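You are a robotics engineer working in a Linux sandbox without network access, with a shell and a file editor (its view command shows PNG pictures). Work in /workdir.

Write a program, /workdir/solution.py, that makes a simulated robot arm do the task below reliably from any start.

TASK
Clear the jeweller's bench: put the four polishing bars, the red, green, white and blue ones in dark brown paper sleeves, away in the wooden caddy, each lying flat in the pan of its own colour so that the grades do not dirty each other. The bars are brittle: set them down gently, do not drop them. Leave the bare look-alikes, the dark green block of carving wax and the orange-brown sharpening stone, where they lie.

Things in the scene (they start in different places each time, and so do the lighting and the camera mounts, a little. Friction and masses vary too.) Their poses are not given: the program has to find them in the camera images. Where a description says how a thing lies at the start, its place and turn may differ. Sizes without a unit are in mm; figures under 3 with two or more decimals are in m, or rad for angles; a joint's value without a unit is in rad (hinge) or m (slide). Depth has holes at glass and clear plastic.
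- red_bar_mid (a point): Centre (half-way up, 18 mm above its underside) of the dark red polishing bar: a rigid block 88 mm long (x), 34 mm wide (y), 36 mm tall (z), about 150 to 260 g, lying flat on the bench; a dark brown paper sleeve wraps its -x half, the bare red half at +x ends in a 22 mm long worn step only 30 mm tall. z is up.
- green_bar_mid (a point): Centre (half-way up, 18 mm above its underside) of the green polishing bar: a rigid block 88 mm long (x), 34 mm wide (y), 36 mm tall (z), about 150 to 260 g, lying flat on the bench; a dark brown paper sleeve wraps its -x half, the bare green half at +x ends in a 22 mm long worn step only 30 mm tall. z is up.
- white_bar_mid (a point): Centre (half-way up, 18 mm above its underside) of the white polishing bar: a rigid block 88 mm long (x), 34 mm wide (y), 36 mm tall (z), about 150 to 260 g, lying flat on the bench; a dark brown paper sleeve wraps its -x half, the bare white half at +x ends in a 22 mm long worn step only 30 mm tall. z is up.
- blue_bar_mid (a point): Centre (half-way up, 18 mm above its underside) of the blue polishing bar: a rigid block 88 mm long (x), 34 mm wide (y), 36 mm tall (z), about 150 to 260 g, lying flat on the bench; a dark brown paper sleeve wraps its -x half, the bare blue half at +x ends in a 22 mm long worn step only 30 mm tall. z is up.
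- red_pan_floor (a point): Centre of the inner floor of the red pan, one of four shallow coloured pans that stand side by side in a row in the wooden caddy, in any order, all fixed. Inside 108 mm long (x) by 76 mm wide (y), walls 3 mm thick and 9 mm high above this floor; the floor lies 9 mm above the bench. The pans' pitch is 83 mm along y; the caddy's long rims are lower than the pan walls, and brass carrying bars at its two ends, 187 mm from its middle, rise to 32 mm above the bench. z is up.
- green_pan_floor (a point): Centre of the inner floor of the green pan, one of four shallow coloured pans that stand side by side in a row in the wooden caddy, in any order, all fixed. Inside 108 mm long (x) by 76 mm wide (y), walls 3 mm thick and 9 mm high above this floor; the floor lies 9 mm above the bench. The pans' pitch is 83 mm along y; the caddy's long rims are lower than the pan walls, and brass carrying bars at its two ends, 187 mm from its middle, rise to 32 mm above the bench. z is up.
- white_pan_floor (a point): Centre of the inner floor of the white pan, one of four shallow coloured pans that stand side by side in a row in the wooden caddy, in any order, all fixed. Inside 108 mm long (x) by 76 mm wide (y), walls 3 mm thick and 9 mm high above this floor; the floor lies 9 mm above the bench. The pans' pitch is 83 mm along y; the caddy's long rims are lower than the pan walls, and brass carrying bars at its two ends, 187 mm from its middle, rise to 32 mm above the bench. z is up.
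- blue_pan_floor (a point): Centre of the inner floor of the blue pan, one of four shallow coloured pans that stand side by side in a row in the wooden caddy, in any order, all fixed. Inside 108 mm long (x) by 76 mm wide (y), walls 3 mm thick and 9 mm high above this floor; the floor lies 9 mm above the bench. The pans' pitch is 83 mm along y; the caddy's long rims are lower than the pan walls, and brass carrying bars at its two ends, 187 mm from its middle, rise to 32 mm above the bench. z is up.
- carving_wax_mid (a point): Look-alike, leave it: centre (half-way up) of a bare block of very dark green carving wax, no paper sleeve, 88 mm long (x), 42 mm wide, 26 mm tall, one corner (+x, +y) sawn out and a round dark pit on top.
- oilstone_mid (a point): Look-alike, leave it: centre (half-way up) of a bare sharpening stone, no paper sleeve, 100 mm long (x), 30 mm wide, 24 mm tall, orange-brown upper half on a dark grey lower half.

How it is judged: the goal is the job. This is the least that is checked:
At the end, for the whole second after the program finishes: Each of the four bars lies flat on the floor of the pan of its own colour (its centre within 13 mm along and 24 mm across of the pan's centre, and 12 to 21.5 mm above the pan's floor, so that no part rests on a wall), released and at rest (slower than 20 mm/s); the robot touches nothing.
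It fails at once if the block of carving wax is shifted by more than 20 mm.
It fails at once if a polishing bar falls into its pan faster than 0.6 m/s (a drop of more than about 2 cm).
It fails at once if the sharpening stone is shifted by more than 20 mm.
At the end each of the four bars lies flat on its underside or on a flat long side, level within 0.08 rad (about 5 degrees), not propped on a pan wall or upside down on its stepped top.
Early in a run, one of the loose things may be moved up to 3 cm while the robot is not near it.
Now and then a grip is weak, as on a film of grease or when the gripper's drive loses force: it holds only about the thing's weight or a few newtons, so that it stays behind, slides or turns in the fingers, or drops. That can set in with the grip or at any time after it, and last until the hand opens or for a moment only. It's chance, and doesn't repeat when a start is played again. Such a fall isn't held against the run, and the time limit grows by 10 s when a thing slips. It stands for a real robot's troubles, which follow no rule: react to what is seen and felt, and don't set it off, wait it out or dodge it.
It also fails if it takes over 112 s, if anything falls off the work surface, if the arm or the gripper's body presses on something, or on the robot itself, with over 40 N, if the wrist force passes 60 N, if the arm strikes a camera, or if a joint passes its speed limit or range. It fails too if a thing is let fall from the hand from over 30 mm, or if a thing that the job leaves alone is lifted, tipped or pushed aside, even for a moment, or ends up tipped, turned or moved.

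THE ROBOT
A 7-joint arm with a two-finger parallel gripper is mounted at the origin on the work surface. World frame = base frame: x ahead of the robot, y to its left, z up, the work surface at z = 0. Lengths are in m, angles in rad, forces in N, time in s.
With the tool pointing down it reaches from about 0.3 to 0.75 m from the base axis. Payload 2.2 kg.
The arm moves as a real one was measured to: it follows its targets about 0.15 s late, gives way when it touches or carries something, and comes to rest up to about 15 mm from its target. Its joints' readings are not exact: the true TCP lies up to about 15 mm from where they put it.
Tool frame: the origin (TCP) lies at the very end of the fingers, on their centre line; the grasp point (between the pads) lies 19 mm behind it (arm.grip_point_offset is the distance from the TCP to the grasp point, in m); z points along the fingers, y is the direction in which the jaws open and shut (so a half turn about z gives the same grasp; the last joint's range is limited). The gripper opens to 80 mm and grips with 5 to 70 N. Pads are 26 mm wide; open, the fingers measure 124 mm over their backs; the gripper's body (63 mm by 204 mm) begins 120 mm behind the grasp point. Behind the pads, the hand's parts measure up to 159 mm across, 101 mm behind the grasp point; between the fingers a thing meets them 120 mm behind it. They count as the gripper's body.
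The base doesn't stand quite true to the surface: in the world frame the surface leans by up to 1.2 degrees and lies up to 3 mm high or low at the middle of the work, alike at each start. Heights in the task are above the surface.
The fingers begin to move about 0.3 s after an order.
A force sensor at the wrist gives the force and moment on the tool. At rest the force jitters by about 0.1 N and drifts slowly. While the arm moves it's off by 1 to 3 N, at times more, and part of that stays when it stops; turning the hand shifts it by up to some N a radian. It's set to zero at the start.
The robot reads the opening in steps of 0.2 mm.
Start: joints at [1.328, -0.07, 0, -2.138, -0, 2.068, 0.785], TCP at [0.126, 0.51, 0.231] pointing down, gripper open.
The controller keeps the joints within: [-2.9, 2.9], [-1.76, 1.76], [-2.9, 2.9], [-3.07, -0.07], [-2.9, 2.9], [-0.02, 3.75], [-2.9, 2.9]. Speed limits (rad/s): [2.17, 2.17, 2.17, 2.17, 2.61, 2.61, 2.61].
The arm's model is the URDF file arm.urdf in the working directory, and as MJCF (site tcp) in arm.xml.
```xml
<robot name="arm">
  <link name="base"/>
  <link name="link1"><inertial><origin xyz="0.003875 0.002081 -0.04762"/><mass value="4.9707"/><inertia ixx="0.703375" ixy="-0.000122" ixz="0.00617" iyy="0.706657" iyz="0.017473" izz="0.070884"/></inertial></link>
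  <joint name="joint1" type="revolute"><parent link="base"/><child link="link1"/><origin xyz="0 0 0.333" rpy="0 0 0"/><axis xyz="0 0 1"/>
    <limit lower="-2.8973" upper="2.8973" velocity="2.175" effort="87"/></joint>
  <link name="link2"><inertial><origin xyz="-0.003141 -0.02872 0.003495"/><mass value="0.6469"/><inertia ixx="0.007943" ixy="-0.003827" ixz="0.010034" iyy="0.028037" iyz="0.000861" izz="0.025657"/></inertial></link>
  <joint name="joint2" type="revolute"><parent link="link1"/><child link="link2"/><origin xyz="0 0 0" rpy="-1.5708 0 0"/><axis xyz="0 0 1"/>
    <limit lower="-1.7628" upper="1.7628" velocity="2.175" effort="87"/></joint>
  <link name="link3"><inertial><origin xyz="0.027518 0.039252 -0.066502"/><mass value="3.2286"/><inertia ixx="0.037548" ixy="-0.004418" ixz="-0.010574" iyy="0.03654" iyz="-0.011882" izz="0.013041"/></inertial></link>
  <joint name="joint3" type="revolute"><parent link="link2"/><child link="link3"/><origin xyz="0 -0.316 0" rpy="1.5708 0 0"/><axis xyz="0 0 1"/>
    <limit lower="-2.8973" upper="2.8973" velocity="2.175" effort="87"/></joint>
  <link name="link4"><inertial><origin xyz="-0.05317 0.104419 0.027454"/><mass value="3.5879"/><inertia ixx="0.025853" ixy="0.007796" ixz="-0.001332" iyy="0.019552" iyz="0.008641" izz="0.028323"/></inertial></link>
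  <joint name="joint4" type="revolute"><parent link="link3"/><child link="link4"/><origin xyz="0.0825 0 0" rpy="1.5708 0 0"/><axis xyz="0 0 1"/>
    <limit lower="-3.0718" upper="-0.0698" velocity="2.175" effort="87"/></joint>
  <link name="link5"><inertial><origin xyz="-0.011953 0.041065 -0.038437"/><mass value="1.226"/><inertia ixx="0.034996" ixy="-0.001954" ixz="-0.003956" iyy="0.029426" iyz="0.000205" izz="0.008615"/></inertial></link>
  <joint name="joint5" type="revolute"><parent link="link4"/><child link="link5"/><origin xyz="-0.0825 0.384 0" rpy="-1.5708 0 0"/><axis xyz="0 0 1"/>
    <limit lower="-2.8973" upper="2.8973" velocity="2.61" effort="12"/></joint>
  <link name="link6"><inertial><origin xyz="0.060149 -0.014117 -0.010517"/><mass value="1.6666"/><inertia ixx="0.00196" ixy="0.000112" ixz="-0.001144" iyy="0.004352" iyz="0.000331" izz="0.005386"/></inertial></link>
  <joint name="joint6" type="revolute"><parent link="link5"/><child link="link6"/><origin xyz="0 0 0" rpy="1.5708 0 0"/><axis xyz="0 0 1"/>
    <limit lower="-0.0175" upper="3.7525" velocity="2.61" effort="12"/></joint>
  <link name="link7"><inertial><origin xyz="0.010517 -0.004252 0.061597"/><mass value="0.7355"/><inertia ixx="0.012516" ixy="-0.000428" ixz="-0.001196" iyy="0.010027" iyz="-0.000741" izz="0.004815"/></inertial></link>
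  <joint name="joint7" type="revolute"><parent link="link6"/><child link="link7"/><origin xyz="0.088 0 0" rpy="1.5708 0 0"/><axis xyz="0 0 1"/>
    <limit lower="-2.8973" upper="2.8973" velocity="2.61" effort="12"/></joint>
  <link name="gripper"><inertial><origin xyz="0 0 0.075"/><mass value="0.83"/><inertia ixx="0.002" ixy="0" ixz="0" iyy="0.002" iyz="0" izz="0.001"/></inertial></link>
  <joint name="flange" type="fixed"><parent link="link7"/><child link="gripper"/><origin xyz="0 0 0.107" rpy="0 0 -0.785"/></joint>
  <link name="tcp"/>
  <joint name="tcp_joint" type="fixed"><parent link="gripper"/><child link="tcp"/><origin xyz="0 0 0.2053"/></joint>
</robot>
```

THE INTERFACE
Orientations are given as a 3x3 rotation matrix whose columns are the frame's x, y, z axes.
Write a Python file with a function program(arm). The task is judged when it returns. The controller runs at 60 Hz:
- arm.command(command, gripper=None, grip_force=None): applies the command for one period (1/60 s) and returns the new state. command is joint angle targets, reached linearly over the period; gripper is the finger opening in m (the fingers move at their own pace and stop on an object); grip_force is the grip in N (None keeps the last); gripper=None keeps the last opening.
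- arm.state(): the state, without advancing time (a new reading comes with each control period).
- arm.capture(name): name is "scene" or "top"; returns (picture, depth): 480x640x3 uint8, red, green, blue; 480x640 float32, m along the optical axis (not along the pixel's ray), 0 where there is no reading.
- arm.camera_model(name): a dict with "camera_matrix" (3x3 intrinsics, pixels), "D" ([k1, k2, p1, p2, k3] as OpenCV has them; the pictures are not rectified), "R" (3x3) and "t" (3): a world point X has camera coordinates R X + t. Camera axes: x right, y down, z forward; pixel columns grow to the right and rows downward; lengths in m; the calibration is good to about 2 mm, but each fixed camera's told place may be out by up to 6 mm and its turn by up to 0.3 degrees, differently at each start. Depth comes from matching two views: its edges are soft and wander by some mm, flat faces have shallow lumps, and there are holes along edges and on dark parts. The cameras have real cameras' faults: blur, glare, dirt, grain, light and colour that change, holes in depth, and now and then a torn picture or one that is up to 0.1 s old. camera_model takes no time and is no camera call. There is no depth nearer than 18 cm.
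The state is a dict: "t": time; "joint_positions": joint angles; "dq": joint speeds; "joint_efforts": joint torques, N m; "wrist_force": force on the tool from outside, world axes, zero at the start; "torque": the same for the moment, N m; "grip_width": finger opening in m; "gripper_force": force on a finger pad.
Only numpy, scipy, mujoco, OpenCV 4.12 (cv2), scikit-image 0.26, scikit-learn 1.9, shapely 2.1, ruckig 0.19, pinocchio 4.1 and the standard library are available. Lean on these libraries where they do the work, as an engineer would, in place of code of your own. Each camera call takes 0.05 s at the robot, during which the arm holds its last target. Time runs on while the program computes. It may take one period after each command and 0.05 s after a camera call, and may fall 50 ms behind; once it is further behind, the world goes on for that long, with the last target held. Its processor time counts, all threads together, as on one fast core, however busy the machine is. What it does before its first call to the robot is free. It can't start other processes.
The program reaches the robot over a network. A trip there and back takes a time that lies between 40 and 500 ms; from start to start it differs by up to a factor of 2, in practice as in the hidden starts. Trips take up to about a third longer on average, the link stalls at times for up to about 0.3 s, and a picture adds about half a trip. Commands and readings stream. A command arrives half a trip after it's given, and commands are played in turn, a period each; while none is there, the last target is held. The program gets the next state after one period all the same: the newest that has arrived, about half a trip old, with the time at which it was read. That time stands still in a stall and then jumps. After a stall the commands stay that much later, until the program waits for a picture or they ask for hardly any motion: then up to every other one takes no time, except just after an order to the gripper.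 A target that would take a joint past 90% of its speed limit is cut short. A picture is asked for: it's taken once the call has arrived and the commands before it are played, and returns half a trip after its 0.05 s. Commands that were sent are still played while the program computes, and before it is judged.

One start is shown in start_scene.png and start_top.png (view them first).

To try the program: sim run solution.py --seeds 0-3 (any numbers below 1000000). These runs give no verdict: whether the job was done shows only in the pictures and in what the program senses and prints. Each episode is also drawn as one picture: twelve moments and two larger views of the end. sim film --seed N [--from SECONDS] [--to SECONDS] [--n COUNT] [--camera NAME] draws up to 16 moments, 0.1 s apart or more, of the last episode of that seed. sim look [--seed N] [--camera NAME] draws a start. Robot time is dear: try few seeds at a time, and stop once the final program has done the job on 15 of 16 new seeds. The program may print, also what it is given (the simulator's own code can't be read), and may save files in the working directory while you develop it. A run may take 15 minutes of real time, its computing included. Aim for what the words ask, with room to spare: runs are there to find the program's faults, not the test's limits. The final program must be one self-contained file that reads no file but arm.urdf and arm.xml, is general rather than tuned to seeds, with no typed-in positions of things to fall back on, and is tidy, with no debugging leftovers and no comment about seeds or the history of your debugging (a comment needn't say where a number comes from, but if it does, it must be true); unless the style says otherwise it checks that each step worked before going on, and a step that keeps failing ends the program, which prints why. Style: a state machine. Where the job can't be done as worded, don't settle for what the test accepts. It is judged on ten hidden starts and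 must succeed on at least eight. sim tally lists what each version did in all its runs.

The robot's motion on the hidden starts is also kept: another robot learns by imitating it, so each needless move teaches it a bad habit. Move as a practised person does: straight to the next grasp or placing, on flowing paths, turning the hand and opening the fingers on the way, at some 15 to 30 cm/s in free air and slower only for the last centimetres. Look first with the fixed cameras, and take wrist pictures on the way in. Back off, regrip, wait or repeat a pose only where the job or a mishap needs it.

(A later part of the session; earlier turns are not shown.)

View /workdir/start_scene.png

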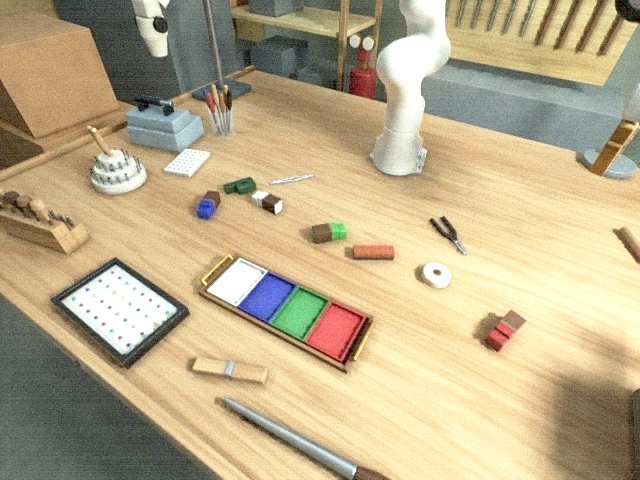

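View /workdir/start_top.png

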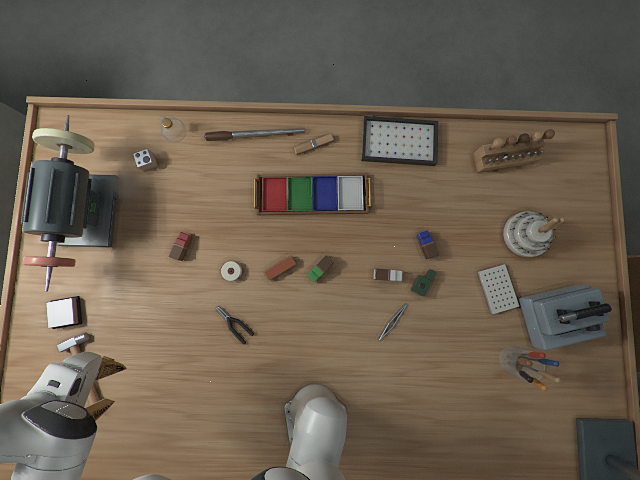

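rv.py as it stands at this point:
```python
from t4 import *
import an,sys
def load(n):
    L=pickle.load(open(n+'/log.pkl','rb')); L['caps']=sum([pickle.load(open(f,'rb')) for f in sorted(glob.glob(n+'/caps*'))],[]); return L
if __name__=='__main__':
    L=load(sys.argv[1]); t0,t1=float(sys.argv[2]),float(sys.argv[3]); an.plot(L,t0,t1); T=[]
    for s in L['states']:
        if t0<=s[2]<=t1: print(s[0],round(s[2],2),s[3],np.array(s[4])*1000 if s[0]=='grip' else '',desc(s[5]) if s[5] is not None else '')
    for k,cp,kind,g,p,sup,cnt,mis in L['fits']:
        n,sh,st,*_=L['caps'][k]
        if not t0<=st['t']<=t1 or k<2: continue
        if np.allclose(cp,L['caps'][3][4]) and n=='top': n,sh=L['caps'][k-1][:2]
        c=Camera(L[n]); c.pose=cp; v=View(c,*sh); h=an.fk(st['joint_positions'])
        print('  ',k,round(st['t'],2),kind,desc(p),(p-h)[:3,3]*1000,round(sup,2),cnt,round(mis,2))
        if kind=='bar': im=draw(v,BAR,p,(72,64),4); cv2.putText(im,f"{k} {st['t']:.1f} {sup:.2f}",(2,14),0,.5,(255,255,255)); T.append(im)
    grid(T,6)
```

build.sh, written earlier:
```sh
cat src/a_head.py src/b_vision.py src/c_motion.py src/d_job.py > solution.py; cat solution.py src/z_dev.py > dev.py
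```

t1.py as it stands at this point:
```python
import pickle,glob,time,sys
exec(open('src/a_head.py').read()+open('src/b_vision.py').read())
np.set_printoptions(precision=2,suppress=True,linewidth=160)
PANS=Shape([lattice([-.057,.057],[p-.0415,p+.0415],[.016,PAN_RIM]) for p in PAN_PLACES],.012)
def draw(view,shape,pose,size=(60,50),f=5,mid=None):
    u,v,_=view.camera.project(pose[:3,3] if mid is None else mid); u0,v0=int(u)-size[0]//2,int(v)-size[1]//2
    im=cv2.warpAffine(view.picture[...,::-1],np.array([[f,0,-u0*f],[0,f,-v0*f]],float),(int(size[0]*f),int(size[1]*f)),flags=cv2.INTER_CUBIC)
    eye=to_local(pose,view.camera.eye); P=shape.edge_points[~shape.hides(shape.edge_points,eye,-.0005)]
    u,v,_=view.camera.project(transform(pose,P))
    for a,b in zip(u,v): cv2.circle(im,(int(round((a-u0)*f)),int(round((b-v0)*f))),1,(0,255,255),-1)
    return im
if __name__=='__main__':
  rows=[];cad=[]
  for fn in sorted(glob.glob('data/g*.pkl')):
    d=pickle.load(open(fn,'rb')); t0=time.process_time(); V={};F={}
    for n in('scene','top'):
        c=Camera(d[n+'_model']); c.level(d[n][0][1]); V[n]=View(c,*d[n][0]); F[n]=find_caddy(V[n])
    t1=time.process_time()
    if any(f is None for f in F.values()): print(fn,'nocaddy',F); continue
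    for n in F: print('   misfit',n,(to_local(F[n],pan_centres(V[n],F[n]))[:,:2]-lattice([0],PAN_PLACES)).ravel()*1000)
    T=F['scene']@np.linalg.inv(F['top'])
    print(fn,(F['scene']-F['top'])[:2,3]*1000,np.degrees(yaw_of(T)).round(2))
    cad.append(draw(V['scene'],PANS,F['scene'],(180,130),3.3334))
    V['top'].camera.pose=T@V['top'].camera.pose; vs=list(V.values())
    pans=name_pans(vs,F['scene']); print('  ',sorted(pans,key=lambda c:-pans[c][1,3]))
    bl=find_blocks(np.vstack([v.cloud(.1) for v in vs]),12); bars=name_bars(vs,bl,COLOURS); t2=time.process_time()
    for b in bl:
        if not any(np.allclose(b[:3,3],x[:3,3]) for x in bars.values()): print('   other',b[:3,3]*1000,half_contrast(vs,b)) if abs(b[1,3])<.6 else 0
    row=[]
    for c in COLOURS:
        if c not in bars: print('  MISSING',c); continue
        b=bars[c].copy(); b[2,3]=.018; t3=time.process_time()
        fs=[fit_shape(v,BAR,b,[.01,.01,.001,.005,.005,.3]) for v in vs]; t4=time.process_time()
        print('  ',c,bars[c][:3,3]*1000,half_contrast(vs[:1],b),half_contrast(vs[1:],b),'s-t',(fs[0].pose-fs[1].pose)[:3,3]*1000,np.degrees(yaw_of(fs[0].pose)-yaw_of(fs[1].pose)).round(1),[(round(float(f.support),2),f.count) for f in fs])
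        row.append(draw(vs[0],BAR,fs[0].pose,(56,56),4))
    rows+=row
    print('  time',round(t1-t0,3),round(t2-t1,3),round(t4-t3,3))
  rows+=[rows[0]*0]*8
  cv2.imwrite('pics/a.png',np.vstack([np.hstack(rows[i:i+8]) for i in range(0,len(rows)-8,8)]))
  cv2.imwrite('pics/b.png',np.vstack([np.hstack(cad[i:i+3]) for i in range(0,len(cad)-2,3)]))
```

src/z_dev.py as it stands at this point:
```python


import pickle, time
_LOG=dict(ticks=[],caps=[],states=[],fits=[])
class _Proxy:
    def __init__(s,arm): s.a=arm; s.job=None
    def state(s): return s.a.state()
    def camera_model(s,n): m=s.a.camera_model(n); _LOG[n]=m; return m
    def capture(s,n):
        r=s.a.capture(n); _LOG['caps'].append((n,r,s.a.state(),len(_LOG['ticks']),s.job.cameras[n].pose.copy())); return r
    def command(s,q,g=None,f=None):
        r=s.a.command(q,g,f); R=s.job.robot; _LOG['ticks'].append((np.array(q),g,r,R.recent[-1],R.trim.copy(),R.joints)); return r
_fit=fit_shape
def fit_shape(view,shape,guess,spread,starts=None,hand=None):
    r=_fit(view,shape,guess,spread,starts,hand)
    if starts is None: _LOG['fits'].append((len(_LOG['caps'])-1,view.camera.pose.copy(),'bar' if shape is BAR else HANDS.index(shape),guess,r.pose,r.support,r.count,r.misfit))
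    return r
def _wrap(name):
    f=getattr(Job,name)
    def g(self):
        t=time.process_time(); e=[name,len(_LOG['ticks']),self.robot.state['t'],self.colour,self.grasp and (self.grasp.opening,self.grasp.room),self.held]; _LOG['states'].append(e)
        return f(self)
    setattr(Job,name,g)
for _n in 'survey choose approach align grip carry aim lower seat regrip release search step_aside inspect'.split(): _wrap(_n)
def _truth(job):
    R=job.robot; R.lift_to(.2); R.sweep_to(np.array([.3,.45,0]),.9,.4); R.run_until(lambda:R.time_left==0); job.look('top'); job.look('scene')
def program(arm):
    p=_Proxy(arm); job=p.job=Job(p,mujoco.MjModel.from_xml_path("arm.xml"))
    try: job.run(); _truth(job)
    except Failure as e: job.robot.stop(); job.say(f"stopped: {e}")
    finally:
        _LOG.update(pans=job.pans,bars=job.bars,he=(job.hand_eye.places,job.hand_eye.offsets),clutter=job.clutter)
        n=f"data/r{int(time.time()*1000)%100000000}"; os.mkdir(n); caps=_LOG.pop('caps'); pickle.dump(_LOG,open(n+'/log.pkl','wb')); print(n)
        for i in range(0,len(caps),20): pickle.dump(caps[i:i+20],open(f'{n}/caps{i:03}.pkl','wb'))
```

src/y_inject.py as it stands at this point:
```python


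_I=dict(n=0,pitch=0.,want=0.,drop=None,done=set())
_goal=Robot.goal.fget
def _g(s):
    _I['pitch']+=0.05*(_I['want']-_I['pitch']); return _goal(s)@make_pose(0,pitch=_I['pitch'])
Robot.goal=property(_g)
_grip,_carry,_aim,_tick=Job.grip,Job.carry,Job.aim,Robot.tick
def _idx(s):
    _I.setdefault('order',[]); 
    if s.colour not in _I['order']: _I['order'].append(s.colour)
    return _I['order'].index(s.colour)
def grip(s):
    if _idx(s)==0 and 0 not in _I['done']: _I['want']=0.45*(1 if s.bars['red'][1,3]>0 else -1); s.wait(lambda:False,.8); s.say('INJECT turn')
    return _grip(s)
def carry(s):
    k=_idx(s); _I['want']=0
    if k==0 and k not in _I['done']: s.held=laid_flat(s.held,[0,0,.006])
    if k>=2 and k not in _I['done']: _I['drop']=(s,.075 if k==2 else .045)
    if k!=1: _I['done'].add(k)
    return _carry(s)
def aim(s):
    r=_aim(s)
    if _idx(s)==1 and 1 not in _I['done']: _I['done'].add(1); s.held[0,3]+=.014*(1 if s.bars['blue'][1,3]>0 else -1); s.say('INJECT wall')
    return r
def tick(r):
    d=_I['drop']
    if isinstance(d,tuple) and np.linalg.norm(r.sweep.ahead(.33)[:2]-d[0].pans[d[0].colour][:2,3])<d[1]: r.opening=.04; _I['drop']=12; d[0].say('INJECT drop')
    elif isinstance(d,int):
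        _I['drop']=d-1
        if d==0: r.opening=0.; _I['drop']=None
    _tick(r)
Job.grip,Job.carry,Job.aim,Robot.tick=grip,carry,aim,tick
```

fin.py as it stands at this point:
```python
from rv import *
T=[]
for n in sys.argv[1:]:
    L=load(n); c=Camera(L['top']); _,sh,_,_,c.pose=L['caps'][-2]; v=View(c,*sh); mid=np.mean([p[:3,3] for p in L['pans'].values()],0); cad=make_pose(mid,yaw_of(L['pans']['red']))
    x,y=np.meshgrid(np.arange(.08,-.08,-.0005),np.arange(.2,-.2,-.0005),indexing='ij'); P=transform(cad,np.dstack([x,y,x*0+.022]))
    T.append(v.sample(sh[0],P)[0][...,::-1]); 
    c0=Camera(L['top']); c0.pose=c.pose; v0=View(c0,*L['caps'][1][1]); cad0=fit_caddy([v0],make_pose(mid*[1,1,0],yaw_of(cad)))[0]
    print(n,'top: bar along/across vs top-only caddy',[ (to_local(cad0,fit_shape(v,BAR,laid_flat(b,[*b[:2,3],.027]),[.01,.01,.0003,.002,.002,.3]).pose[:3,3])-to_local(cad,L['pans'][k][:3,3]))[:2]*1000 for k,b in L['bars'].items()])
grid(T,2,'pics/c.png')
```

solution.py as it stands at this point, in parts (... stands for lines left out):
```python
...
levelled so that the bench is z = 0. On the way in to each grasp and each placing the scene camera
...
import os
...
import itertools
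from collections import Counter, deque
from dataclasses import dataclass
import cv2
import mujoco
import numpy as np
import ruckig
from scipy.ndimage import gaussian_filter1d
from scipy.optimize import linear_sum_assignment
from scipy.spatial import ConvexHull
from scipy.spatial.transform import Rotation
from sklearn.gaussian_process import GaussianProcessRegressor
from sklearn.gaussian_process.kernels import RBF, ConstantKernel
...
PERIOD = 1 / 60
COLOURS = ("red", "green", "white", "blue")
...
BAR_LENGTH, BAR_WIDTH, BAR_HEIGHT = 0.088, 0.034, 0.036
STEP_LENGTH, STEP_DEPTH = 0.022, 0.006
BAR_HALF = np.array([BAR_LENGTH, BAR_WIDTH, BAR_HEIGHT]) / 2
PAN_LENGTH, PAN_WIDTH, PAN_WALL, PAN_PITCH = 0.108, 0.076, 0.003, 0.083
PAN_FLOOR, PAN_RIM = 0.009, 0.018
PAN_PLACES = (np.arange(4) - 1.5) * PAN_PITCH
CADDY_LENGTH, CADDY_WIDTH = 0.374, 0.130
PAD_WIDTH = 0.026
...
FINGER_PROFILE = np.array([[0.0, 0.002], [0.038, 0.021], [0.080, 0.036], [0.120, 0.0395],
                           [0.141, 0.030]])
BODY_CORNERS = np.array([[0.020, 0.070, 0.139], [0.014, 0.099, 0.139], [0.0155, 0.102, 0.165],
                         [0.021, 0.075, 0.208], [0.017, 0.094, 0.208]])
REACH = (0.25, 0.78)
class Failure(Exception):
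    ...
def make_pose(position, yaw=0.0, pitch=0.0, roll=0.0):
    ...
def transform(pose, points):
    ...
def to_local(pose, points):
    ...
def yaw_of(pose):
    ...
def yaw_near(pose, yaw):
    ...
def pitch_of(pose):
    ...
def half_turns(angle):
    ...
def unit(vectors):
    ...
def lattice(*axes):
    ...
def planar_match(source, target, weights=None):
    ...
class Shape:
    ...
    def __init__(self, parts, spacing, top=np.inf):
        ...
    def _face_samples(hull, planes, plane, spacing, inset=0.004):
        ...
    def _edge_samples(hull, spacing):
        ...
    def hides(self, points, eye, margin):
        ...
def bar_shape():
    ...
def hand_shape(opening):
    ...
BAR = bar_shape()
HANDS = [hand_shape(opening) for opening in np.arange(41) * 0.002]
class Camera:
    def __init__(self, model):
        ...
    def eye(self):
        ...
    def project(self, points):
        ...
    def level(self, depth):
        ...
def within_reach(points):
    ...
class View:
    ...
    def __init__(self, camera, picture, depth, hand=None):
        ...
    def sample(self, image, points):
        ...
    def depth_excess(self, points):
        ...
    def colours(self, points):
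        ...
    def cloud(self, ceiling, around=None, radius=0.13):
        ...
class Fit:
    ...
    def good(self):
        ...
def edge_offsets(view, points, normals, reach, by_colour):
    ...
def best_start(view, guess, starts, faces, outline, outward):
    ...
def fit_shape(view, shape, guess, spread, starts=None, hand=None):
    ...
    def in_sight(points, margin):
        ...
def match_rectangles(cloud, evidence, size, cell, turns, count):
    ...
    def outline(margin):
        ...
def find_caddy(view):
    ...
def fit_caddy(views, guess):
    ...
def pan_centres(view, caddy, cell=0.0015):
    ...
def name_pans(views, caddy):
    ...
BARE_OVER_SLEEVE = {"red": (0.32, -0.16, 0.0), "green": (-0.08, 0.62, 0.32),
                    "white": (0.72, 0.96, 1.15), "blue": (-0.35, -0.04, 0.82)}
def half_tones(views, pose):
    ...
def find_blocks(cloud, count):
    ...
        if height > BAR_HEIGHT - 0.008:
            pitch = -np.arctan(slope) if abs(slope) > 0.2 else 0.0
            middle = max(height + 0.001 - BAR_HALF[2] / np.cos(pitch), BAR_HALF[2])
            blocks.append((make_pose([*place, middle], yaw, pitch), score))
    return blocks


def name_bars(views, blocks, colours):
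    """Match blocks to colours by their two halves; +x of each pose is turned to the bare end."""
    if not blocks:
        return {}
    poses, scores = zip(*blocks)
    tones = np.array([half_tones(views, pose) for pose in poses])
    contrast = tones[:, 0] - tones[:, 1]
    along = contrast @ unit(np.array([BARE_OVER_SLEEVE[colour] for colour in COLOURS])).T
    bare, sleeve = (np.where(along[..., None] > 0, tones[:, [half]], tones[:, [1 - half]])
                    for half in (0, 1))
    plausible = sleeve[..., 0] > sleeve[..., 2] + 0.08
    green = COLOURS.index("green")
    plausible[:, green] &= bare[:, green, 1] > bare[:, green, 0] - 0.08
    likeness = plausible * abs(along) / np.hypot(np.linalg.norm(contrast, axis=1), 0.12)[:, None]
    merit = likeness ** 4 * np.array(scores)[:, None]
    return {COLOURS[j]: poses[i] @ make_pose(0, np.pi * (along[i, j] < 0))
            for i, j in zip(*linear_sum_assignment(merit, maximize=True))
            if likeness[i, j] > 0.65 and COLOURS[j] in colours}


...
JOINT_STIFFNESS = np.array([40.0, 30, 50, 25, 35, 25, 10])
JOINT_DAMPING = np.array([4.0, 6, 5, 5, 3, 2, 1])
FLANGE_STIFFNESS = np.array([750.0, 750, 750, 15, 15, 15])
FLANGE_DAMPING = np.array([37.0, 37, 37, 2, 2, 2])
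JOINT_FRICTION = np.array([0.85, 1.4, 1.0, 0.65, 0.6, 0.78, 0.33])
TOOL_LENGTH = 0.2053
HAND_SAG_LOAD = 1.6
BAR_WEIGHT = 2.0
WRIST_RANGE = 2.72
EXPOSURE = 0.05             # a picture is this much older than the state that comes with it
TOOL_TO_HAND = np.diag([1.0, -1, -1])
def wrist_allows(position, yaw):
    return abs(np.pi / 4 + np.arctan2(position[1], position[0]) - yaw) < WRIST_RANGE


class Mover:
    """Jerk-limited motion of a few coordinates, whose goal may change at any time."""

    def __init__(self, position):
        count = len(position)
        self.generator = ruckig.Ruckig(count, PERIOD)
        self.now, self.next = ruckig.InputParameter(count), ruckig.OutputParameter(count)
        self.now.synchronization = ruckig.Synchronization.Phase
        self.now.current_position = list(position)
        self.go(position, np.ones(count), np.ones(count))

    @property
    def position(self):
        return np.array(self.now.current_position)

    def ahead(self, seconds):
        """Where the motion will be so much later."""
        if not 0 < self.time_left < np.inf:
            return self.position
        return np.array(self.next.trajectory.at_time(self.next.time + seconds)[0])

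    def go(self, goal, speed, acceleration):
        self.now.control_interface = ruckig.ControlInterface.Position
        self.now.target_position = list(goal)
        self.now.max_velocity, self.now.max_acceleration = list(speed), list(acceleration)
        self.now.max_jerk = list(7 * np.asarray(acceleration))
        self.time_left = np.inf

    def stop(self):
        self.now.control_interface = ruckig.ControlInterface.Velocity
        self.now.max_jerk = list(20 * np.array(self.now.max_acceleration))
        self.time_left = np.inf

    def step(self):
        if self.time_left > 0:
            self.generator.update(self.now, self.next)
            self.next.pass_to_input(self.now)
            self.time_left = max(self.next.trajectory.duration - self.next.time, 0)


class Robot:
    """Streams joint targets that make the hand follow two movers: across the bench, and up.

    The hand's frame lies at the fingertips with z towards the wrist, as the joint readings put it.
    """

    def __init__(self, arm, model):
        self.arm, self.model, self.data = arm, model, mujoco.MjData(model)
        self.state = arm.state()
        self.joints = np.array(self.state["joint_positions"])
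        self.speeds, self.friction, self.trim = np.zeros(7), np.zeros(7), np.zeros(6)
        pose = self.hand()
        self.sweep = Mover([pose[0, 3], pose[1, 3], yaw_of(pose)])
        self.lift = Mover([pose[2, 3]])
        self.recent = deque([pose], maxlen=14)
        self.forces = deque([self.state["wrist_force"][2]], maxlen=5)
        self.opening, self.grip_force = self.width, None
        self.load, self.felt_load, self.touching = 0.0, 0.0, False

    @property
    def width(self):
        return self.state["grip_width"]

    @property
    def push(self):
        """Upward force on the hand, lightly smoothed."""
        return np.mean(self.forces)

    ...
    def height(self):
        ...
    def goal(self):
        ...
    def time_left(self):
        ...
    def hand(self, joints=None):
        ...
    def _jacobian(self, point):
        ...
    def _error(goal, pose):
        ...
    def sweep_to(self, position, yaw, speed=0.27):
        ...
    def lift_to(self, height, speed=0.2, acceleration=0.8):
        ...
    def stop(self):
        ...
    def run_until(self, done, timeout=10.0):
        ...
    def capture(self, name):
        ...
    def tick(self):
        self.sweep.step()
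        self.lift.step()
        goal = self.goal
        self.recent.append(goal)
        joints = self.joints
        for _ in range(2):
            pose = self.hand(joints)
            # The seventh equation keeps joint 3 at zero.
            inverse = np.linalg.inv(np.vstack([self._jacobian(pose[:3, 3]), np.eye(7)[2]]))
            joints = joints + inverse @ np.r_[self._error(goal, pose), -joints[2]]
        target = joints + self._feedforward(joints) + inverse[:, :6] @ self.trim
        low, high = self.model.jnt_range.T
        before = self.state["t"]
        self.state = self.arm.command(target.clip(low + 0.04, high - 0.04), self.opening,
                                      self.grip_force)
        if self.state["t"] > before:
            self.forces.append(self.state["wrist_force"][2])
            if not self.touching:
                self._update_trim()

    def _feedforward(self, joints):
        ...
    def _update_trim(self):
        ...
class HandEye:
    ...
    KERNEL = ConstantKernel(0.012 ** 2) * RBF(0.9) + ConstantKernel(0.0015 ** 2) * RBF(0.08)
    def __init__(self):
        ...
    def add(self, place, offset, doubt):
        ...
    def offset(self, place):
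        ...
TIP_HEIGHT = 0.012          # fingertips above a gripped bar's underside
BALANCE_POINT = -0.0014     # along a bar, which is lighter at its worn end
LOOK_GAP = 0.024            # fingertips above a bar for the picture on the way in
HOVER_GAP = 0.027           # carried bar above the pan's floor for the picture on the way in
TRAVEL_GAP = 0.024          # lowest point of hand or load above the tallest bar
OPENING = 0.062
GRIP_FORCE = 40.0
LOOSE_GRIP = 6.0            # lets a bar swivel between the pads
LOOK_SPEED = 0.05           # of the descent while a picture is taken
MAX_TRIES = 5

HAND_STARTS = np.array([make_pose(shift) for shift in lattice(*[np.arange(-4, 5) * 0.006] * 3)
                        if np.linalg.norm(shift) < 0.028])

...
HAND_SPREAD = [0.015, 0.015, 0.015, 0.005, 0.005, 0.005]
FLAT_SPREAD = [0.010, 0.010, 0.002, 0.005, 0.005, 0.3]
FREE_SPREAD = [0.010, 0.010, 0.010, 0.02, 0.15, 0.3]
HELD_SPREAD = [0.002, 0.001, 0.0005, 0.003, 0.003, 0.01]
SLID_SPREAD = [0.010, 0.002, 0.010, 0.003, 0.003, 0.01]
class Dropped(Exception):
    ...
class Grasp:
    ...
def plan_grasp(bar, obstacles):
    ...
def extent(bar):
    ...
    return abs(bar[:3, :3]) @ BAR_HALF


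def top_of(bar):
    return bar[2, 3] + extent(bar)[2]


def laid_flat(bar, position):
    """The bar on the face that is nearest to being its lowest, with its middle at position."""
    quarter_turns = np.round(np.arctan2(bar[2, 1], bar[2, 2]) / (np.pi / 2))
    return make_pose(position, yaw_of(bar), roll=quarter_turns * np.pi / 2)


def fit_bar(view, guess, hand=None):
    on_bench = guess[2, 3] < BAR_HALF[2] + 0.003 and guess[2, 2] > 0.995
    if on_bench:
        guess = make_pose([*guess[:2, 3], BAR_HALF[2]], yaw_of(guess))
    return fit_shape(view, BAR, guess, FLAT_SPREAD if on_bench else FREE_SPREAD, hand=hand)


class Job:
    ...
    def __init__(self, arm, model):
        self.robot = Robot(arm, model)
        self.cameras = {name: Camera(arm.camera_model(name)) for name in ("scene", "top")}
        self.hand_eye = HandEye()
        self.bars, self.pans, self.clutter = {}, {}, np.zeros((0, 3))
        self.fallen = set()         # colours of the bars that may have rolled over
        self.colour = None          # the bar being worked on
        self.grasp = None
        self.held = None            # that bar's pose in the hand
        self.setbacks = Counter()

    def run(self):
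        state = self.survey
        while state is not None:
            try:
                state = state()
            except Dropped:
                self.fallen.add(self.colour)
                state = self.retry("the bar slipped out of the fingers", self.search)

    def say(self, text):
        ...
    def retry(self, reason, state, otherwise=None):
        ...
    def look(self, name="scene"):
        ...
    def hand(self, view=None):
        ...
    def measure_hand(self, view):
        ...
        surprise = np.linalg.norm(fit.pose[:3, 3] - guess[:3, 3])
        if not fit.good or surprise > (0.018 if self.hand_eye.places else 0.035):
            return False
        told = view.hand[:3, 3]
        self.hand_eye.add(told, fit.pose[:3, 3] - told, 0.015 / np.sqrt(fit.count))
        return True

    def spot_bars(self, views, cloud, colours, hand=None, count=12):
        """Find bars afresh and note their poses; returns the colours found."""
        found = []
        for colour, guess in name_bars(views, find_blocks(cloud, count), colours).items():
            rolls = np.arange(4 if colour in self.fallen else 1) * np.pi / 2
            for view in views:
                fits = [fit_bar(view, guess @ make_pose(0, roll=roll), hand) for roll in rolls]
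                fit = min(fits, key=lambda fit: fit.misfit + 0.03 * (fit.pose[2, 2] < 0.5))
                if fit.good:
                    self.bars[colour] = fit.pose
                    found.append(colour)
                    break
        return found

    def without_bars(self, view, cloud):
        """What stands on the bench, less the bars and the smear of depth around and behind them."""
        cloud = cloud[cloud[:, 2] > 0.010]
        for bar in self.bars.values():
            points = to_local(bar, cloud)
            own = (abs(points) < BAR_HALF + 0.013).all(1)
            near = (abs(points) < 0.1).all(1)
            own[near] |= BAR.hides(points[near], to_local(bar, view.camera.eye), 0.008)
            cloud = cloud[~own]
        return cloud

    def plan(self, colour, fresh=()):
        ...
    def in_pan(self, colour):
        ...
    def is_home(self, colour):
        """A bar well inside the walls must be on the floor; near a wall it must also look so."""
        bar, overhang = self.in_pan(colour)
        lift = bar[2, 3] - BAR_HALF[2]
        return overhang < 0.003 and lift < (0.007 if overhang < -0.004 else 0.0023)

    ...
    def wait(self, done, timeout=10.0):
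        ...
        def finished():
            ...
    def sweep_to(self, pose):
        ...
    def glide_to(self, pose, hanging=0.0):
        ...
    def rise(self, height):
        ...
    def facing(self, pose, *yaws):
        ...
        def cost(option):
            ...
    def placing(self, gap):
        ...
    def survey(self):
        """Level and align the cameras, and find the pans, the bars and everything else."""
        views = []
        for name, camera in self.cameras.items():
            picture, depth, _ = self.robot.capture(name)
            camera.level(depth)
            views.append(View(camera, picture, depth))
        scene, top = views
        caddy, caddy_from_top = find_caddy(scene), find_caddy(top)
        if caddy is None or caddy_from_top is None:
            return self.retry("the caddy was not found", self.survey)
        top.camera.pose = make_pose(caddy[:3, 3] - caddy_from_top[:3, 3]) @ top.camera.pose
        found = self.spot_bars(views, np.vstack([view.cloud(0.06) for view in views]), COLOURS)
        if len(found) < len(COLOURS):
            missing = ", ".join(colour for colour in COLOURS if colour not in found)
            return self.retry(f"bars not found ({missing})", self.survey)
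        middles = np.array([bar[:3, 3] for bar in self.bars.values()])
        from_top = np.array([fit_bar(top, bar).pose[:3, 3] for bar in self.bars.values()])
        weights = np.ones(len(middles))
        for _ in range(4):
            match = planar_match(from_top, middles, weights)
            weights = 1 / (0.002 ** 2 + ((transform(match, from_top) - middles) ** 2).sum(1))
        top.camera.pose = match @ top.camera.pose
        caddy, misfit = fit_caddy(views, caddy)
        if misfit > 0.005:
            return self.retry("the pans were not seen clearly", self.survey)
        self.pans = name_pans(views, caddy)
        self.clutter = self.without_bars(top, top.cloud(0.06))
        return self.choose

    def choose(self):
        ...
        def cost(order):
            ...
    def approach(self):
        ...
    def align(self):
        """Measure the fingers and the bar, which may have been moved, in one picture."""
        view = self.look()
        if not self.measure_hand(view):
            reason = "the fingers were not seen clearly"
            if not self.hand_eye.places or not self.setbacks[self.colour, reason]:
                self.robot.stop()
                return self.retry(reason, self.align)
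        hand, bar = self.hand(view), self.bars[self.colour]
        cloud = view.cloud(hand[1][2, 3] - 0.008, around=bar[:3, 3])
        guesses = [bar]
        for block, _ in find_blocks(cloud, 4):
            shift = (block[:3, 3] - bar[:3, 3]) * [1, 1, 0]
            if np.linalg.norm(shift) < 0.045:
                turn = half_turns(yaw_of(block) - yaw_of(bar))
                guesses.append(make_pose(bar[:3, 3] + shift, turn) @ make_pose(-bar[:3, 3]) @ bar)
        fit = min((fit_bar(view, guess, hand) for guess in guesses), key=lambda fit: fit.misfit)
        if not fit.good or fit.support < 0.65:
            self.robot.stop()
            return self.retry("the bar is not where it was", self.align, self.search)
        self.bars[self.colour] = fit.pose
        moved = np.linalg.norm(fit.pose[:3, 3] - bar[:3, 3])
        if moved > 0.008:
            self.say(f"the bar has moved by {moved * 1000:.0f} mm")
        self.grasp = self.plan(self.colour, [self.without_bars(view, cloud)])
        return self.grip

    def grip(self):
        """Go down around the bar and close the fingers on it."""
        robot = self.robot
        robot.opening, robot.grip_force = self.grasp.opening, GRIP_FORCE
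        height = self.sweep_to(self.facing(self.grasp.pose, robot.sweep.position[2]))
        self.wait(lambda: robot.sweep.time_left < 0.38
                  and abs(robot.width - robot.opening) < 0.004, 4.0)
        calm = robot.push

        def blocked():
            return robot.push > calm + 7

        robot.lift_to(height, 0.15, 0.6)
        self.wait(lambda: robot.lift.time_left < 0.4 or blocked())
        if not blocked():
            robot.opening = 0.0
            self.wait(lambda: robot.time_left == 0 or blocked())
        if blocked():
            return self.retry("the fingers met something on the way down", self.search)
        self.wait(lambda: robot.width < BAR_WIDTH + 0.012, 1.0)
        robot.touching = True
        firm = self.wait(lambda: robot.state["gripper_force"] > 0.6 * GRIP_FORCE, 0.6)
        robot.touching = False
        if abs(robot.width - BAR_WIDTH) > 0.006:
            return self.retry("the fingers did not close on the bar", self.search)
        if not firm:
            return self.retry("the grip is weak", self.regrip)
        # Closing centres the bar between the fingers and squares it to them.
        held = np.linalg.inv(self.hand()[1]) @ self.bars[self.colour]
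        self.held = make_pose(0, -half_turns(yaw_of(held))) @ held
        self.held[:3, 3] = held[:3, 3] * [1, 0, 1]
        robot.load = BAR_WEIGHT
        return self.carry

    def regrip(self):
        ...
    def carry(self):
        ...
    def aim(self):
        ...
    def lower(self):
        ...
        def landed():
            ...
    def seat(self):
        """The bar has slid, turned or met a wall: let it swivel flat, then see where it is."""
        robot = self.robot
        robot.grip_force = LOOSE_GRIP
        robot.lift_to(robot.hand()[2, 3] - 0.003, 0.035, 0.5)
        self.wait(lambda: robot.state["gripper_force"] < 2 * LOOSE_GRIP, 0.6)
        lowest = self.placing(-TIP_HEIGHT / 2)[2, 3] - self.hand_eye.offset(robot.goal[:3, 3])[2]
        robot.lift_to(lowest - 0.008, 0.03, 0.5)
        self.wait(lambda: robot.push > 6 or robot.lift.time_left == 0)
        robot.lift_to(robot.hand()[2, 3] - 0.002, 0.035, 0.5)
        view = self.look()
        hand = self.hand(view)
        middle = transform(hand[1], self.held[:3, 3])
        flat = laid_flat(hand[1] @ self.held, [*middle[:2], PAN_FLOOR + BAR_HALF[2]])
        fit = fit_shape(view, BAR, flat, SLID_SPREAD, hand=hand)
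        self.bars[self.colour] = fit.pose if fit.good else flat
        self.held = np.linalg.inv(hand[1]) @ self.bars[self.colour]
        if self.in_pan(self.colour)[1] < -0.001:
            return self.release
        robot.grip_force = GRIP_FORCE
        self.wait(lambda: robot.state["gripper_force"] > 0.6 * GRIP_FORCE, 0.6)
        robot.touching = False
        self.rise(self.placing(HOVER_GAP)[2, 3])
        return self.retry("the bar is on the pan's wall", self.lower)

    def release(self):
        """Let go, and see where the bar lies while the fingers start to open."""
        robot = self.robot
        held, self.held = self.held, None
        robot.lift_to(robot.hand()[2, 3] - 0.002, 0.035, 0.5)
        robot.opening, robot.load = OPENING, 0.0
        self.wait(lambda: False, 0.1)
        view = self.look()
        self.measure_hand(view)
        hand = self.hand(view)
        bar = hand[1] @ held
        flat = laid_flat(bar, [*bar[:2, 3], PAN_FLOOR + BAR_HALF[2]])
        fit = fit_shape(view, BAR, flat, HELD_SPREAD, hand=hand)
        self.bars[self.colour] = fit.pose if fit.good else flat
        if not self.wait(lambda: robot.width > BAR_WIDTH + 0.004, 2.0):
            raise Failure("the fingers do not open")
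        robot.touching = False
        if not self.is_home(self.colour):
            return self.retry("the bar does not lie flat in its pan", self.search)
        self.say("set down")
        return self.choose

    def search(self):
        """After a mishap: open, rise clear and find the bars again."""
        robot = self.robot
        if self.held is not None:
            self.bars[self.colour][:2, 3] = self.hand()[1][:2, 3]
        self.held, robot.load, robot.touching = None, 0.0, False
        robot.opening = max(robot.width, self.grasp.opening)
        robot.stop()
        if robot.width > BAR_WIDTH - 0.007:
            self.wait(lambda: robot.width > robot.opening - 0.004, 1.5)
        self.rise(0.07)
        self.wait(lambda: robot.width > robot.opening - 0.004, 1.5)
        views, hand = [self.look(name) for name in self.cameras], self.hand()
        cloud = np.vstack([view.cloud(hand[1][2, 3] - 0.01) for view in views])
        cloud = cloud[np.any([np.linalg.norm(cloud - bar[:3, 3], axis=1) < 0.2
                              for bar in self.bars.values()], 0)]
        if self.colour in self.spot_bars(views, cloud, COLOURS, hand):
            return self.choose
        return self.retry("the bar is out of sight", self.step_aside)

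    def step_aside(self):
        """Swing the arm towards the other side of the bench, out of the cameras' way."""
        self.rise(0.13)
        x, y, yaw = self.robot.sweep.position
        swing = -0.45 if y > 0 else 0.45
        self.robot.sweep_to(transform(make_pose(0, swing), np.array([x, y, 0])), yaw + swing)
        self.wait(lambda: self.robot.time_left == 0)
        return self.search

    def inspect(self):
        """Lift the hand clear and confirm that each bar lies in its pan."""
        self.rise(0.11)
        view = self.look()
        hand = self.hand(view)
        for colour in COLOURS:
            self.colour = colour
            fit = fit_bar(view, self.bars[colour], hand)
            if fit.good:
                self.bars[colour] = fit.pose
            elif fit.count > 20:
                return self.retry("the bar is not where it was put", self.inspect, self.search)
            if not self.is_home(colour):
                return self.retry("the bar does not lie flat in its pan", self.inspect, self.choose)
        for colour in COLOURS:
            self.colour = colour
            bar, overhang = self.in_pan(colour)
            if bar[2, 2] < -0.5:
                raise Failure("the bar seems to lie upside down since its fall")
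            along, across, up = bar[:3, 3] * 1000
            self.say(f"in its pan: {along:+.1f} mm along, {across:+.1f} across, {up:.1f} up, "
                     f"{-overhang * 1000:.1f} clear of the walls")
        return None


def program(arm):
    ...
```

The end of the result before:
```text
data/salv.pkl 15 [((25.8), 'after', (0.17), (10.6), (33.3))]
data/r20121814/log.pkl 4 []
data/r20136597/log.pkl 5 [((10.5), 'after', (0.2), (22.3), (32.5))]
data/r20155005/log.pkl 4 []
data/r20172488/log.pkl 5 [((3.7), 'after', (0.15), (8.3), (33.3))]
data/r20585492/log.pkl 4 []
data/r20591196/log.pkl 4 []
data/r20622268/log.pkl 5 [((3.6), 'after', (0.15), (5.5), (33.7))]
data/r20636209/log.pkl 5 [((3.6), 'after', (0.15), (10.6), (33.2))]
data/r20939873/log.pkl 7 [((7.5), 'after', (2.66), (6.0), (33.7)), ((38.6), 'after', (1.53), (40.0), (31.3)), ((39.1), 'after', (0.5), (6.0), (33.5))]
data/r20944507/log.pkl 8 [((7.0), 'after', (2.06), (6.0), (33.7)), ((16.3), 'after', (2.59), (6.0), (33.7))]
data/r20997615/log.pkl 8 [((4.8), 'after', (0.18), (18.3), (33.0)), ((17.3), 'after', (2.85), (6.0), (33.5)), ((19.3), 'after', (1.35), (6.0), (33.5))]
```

```bash
cd /workdir; python - <<'E'
def sub(s,a,b):
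    assert s.count(a)==1,(s.count(a),a); return s.replace(a,b)
def between(s,a,b,new):
    i=s.index(a); j=s.index(b,i); return s[:i]+new+s[j:]
b=open('src/b_vision.py').read()
b=sub(b,"def name_bars(views, blocks, colours):","def name_bars(views, blocks):")
b=sub(b," and COLOURS[j] in colours}","}")
b+='''def shows_underside(view, bar, colour):
    """Whether the bar's top face is bare from end to end: the sleeve leaves the underside free."""
    tones = half_tones([view], bar)
    usual = np.array(BARE_OVER_SLEEVE[colour])
    return tones.any() and abs((tones[0] - tones[1]) @ usual) < 0.2 * usual @ usual


'''
open('src/b_vision.py','w').write(b)

c=open('src/c_motion.py').read()
c=sub(c,'''            # The seventh equation keeps joint 3 at zero.
            inverse = np.linalg.inv(np.vstack([self._jacobian(pose[:3, 3]), np.eye(7)[2]]))
''','''            # Damped least squares; the seventh equation keeps joint 3 at zero.
            task = np.vstack([self._jacobian(pose[:3, 3]), np.eye(7)[2]])
            inverse = np.linalg.solve(task.T @ task + 1e-4 * np.eye(7), task.T)
''')
c=sub(c,'''    @property
    def push(self):''','''    @property
    def squeeze(self):
        return self.state["gripper_force"]

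    @property
    def push(self):''')
open('src/c_motion.py','w').write(c)

d=open('src/d_job.py').read()
d=d.replace('robot.state["gripper_force"]','robot.squeeze').replace("0.6 * GRIP_FORCE","FIRM_GRIP")
d=sub(d,"LOOSE_GRIP = 6.0 ","FIRM_GRIP = 28.0            # anything less is a failing grip\nLOOSE_GRIP = 6.0 ")
d=between(d,"def laid_flat","def fit_bar",'''def laid_flat(bar, surface):
    """The bar's pose once it lies flat at the same place, on a surface of this height."""
    return make_pose([*bar[:2, 3], surface + BAR_HALF[2]], yaw_of(bar))


def distance(pose, other):
    return np.linalg.norm((pose - other)[:2, 3])


''')
d=between(d,"    on_bench = guess","\n\nclass Job",'''    if guess[2, 3] < BAR_HALF[2] + 0.003 and guess[2, 2] > 0.995:
        return fit_shape(view, BAR, laid_flat(guess, 0), FLAT_SPREAD, hand=hand)
    return fit_shape(view, BAR, guess, FREE_SPREAD, hand=hand)
''')
d=sub(d,"        self.fallen = set()         # colours of the bars that may have rolled over\n","")
d=sub(d,'''                self.fallen.add(self.colour)
                state = self.retry("the bar slipped out of the fingers", self.search)''','''                state = self.retry("the bar slipped out of the fingers", self.recover)''')
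d=between(d,"    def spot_bars","    def without_bars",'''    def note_bars(self, views, guesses, hand=None):
        """Refine the guessed poses and keep those that a view confirms; returns their colours."""
        found = []
        for colour, guess in guesses.items():
            for view in views:
                fit = fit_bar(view, guess, hand)
                if fit.good and top_of(fit.pose) > BAR_HEIGHT - 0.006:
                    self.bars[colour] = fit.pose
                    found.append(colour)
                    break
        return found

''')
d=sub(d,"        found = self.spot_bars(views, np.vstack([view.cloud(0.06) for view in views]), COLOURS)\n",
"        blocks = find_blocks(np.vstack([view.cloud(0.06) for view in views]), 12)\n        found = self.note_bars(views, name_bars(views, blocks))\n")
d=sub(d,"return overhang < 0.003 and lift < (0.007 if overhang < -0.004 else 0.0023)","return overhang < -0.001 and lift < (0.007 if overhang < -0.004 else 0.002)")
d=between(d,"        guesses = [bar]","        fit = min((fit_bar",'''        guesses = [bar] + [
            make_pose([*block[:2, 3], bar[2, 3]],
                      yaw_of(bar) + half_turns(yaw_of(block) - yaw_of(bar)), pitch_of(bar))
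            for block, _ in find_blocks(cloud, 4) if distance(block, bar) < 0.045]
''')
d=sub(d,"moved = np.linalg.norm(fit.pose[:3, 3] - bar[:3, 3])","moved = distance(fit.pose, bar)")
d=sub(d,'''self.without_bars(view, cloud)])
        return self.grip''','''self.without_bars(view, cloud)])
        return self.descend''')
d=between(d,"    def grip(self)","    def carry",'''    def descend(self):
        """Go down around the bar, ordering the fingers shut so that they start on arrival."""
        robot = self.robot
        robot.opening, robot.grip_force = self.grasp.opening, GRIP_FORCE
        height = self.sweep_to(self.facing(self.grasp.pose, robot.sweep.position[2]))
        self.wait(lambda: robot.sweep.time_left < 0.38
                  and abs(robot.width - robot.opening) < 0.004, 4.0)
        calm = robot.push

        def blocked():
            return robot.push > calm + 7

        robot.lift_to(height, 0.15, 0.6)
        self.wait(lambda: robot.lift.time_left < 0.4 or blocked())
        if not blocked():
            robot.opening = 0.0
            self.wait(lambda: robot.time_left == 0 or blocked())
        if blocked():
            return self.retry("the fingers met something on the way down", self.search)
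        return self.grip

    def grip(self):
        """Close the fingers and start to lift; put the bar back if the grip is felt to fail."""
        robot = self.robot
        robot.opening, robot.touching = 0.0, True
        self.wait(lambda: robot.squeeze > FIRM_GRIP, 1.5)
        robot.touching = False
        if abs(robot.width - BAR_WIDTH) > 0.006:
            return self.retry("the fingers did not close on the bar", self.search)
        # Closing centres the bar between the fingers and squares it to them.
        held = np.linalg.inv(self.hand()[1]) @ self.bars[self.colour]
        self.held = make_pose(held[:3, 3] * [1, 0, 1], np.pi * (held[0, 0] < 0), pitch_of(held))
        start, robot.load = robot.height, BAR_WEIGHT
        robot.lift_to(start + 0.06)
        self.wait(lambda: robot.height > start + 0.012 or robot.squeeze < FIRM_GRIP)
        if robot.squeeze >= FIRM_GRIP:
            return self.carry
        robot.lift_to(start)
        self.wait(lambda: robot.lift.time_left < 0.15)
        self.held, robot.load, robot.opening = None, 0.0, self.grasp.opening
        self.wait(lambda: robot.width > BAR_WIDTH + 0.005, 1.5)
        return self.retry("the grip is weak", self.grip, self.approach)

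''')
d=sub(d,'''        middle = transform(hand[1], self.held[:3, 3])
        flat = laid_flat(hand[1] @ self.held, [*middle[:2], PAN_FLOOR + BAR_HALF[2]])
''','''        flat = laid_flat(hand[1] @ self.held, PAN_FLOOR)
''')
d=sub(d,"if self.in_pan(self.colour)[1] < -0.001:","if self.in_pan(self.colour)[1] < -0.003:")
d=sub(d,'''        robot.touching = False
        self.rise(self.placing(HOVER_GAP)[2, 3])
        return self.retry("the bar is on the pan's wall"''','''        self.rise(self.placing(HOVER_GAP)[2, 3])
        robot.touching = False
        return self.retry("the bar is at the pan's wall"''')
d=sub(d,'''        bar = hand[1] @ held
        flat = laid_flat(bar, [*bar[:2, 3], PAN_FLOOR + BAR_HALF[2]])
''','''        flat = laid_flat(hand[1] @ held, PAN_FLOOR)
''')
d=between(d,"    def search","    def step_aside",'''    def recover(self):
        """The hand is empty: go straight back if the bar stayed behind, else look for it."""
        robot = self.robot
        self.held, robot.load, robot.touching = None, 0.0, False
        robot.opening = self.grasp.opening
        bar, hand = self.bars[self.colour], self.hand()[1]
        robot.stop()
        if distance(hand, bar) < 0.02:
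            self.wait(lambda: robot.width > robot.opening / 2, 1.5)
            return self.approach
        bar[:2, 3] = hand[:2, 3]
        return self.search

    def search(self):
        """Open, rise clear and find the bars again."""
        robot = self.robot
        robot.opening = max(robot.width, self.grasp.opening)
        robot.stop()
        if robot.squeeze > 0:
            self.wait(lambda: robot.width > robot.opening - 0.004, 1.5)
        self.rise(0.14)
        self.wait(lambda: robot.width > robot.opening - 0.004, 1.5)
        views, hand = [self.look(name) for name in self.cameras], self.hand()
        cloud = np.vstack([view.cloud(0.11) for view in views])
        near = [np.linalg.norm(cloud - bar[:3, 3], axis=1) < 0.2 for bar in self.bars.values()]
        blocks = find_blocks(cloud[np.any(near, 0)], 12)
        found = self.note_bars(views, name_bars(views, blocks), hand)
        reason = "the bar is out of sight"
        if self.colour not in found and self.setbacks[self.colour, reason]:
            # A bar that shows no sleeve is known by being the one block left over.
            others = [bar for colour, bar in self.bars.items() if colour != self.colour]
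            spare = [block for block, _ in blocks
                     if distance(block, self.bars[self.colour]) < 0.15
                     and all(distance(block, other) > 0.03 for other in others)]
            found = self.note_bars(views, dict(zip([self.colour], spare)), hand)
        return self.choose if self.colour in found else self.retry(reason, self.step_aside)

''')
d=sub(d,"        self.rise(0.13)\n        x, y, yaw","        x, y, yaw")
d=sub(d,'''            if bar[2, 2] < -0.5:
                raise Failure("the bar seems to lie upside down since its fall")''','''            if shows_underside(view, self.bars[colour], colour):
                raise Failure("the bar lies upside down in its pan and cannot be turned over")''')
open('src/d_job.py','w').write(d)
z=open('src/z_dev.py').read().replace("seat regrip","seat descend recover"); open('src/z_dev.py','w').write(z)
y=open('src/y_inject.py').read().replace("Job.grip","Job.descend").replace("0.45*(1 if s.bars['red'][1,3]>0 else -1)","0.3*(1 if s.bars['red'][1,3]>0 else -1)").replace("laid_flat(s.held,[0,0,.006])","make_pose([0,0,.006],yaw_of(s.held))").replace("0.05*(_I","0.03*(_I")
y=y.replace("_I['drop']=(s,.075 if k==2 else .045)","_I['drop']=(s,.16 if k==2 else .06)")
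open('src/y_inject.py','w').write(y)
f=open('fin.py').read().replace("laid_flat(b,[*b[:2,3],.027])","laid_flat(b,.009)"); open('fin.py','w').write(f)
E
sh build.sh; cat > t10.py <<'E'
from rv import *
for n in sorted(glob.glob('data/r*')):
    L=load(n); c=Camera(L['scene']); c.pose=L['caps'][-1][4]; tick=[s for s in L['states'] if s[0]=='inspect'][-1][1]
    v=View(c,*next(k for k in L['caps'] if k[3]>tick and k[0]=='scene')[1]); o=[]
    for k,b in L['bars'].items():
        t=half_tones([v],laid_flat(b,.009)); u=np.array(BARE_OVER_SLEEVE[k]); o.append((t[0]-t[1])@u/(u@u))
    print(n,np.array(o)*100)
E
python t10.py; cat solution.py src/y_inject.py src/z_dev.py > inj.py; (sim run inj.py --seeds 19,21 > o1.txt; sim run dev.py --seeds 9,11,17,29 > o2.txt); cat o1.txt o2.txt
```

```text
data/r20121814 [108.4 109.4  92.2 100.5]
data/r20136597 [117.8 106.1 110.  115.9]
data/r20155005 [145.4 150.  100.7 124.5]
data/r20172488 [105.6 105.2 123.4  85.9]
data/r20585492 [112.4 103.6 103.  105.1]
data/r20591196 [108.2 110.  112.6 104.2]
data/r20622268 [116.3 117.  105.7 107.5]
data/r20636209 [104.5 112.3 108.7 104.6]
data/r20939873 [85.6 85.4 85.4 89.5]
data/r20944507 [ 95.6  71.4  74.5 105. ]
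data/r20997615 [150.4  -2.5  85.1  99.4]
seed 19: ran (51.46 s, 0.38 s of it while the program computed)
  peaks (forces smoothed over 0.04 s; joint_speed as a share of its limit): {'wrist_N': 9.56, 'joint_speed': 0.65}
  printed:
      3.6 s  red: INJECT turn
      7.7 s  red: the bar landed early
      9.1 s  red: set down
     13.5 s  blue: INJECT wall
     14.1 s  blue: the bar landed early
     15.3 s  blue: the bar is at the pan's wall
     16.8 s  blue: set down
     19.4 s  white: the bar has moved by 31 mm
     22.4 s  white: INJECT drop
     23.1 s  white: the bar slipped out of the fingers
     29.7 s  white: set down
     31.6 s  green: the bar has moved by 13 mm
     33.7 s  green: INJECT drop
     34.4 s  green: the bar slipped out of the fingers
     36.6 s  green: the bar has moved by 30 mm
     40.0 s  green: the bar landed early
     41.4 s  green: set down
     42.3 s  green: the bar does not lie flat in its pan
     42.5 s  green: the bar does not lie flat in its pan
     47.2 s  green: set down
     48.1 s  red: in its pan: -5.0 mm along, +4.5 across, 17.6 up, 4.5 clear of the walls
     48.1 s  green: in its pan: +1.9 mm along, +0.2 across, 17.5 up, 6.6 clear of the walls
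     48.1 s  white: in its pan: +1.3 mm along, +3.7 across, 17.7 up, 6.4 clear of the walls
     48.1 s  blue: in its pan: -0.1 mm along, +7.1 across, 16.8 up, 4.0 clear of the walls
    data/r21478346
seed 21: ran (49.16 s, 0.42 s of it while the program computed)
  peaks (forces smoothed over 0.04 s; joint_speed as a share of its limit): {'wrist_N': 8.08, 'joint_speed': 0.71}
  printed:
      3.4 s  white: INJECT turn
      7.2 s  white: the bar landed early
      8.8 s  white: the bar is at the pan's wall
     10.4 s  white: set down
     12.7 s  blue: the bar has moved by 21 mm
     16.0 s  blue: INJECT wall
     17.2 s  blue: set down
     21.5 s  green: INJECT drop
     22.2 s  green: the bar slipped out of the fingers
     28.7 s  green: set down
     32.2 s  red: INJECT drop
     32.9 s  red: the bar slipped out of the fingers
     34.1 s  red: the bar is out of sight
     40.8 s  blue: set down
     46.8 s  red: set down
     47.8 s  red: stopped: the bar lies upside down in its pan and cannot be turned over
    data/r21459525
seed 19 drawn, picture: /workdir/pics/film_27_19.png
seed 21 drawn, picture: /workdir/pics/film_27_21.png
2 run
seed 9: ran (35.18 s, 0.26 s of it while the program computed)
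  peaks (forces smoothed over 0.04 s; joint_speed as a share of its limit): {'wrist_N': 7.82, 'joint_speed': 0.46}
  printed:
      7.1 s  white: set down
      9.0 s  green: the bar has moved by 23 mm
     10.6 s  green: the bar slipped out of the fingers
     16.4 s  green: set down
     22.8 s  red: set down
     30.2 s  blue: set down
     31.2 s  red: in its pan: +1.2 mm along, +0.4 across, 17.0 up, 8.7 clear of the walls
     31.2 s  green: in its pan: +1.0 mm along, +1.0 across, 16.7 up, 8.9 clear of the walls
     31.2 s  white: in its pan: +2.4 mm along, +1.5 across, 18.0 up, 6.8 clear of the walls
     31.2 s  blue: in its pan: +3.2 mm along, +2.5 across, 17.5 up, 5.7 clear of the walls
    data/r21674950
seed 11: ran (32.41 s, 0.27 s of it while the program computed)
  peaks (forces smoothed over 0.04 s; joint_speed as a share of its limit): {'wrist_N': 7.94, 'joint_speed': 0.51}
  printed:
      8.2 s  white: set down
     14.1 s  green: set down
     16.2 s  red: the bar has moved by 21 mm
     21.2 s  red: set down
     27.9 s  blue: set down
     28.9 s  red: in its pan: +2.7 mm along, +1.3 across, 17.0 up, 6.2 clear of the walls
     28.9 s  green: in its pan: -0.3 mm along, -0.3 across, 18.2 up, 9.0 clear of the walls
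     28.9 s  white: in its pan: +0.3 mm along, -0.4 across, 17.7 up, 9.0 clear of the walls
     28.9 s  blue: in its pan: +1.8 mm along, +1.3 across, 16.9 up, 8.0 clear of the walls
    data/r21643576
seed 17: ran (31.97 s, 0.25 s of it while the program computed)
  peaks (forces smoothed over 0.04 s; joint_speed as a share of its limit): {'wrist_N': 5.96, 'joint_speed': 0.71}
  printed:
      7.3 s  blue: set down
     13.6 s  red: set down
     20.1 s  green: set down
     22.2 s  white: the bar has moved by 21 mm
     27.1 s  white: set down
     28.1 s  red: in its pan: +1.8 mm along, +2.1 across, 17.0 up, 7.4 clear of the walls
     28.1 s  green: in its pan: -2.6 mm along, +1.7 across, 17.2 up, 6.7 clear of the walls
     28.1 s  white: in its pan: +3.4 mm along, +2.7 across, 17.2 up, 5.3 clear of the walls
     28.1 s  blue: in its pan: +1.4 mm along, +1.6 across, 18.6 up, 8.2 clear of the walls
    data/r21641357
seed 29: ran (31.0 s, 0.25 s of it while the program computed)
  peaks (forces smoothed over 0.04 s; joint_speed as a share of its limit): {'wrist_N': 6.02, 'joint_speed': 0.49}
  printed:
      2.7 s  green: the bar has moved by 28 mm
      7.5 s  green: set down
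     13.3 s  blue: set down
     20.4 s  red: set down
     26.3 s  white: set down
     27.3 s  red: in its pan: +0.5 mm along, -0.8 across, 17.3 up, 7.9 clear of the walls
     27.3 s  green: in its pan: +2.8 mm along, +1.9 across, 18.9 up, 6.4 clear of the walls
     27.3 s  white: in its pan: +1.7 mm along, +1.2 across, 19.6 up, 7.6 clear of the walls
     27.3 s  blue: in its pan: +0.6 mm along, +1.5 across, 17.7 up, 8.9 clear of the walls
    data/r21634116
seed 9 drawn, picture: /workdir/pics/film_31_9.png
seed 11 drawn, picture: /workdir/pics/film_31_11.png
seed 17 drawn, picture: /workdir/pics/film_31_17.png
seed 29 drawn, picture: /workdir/pics/film_31_29.png
4 run
```

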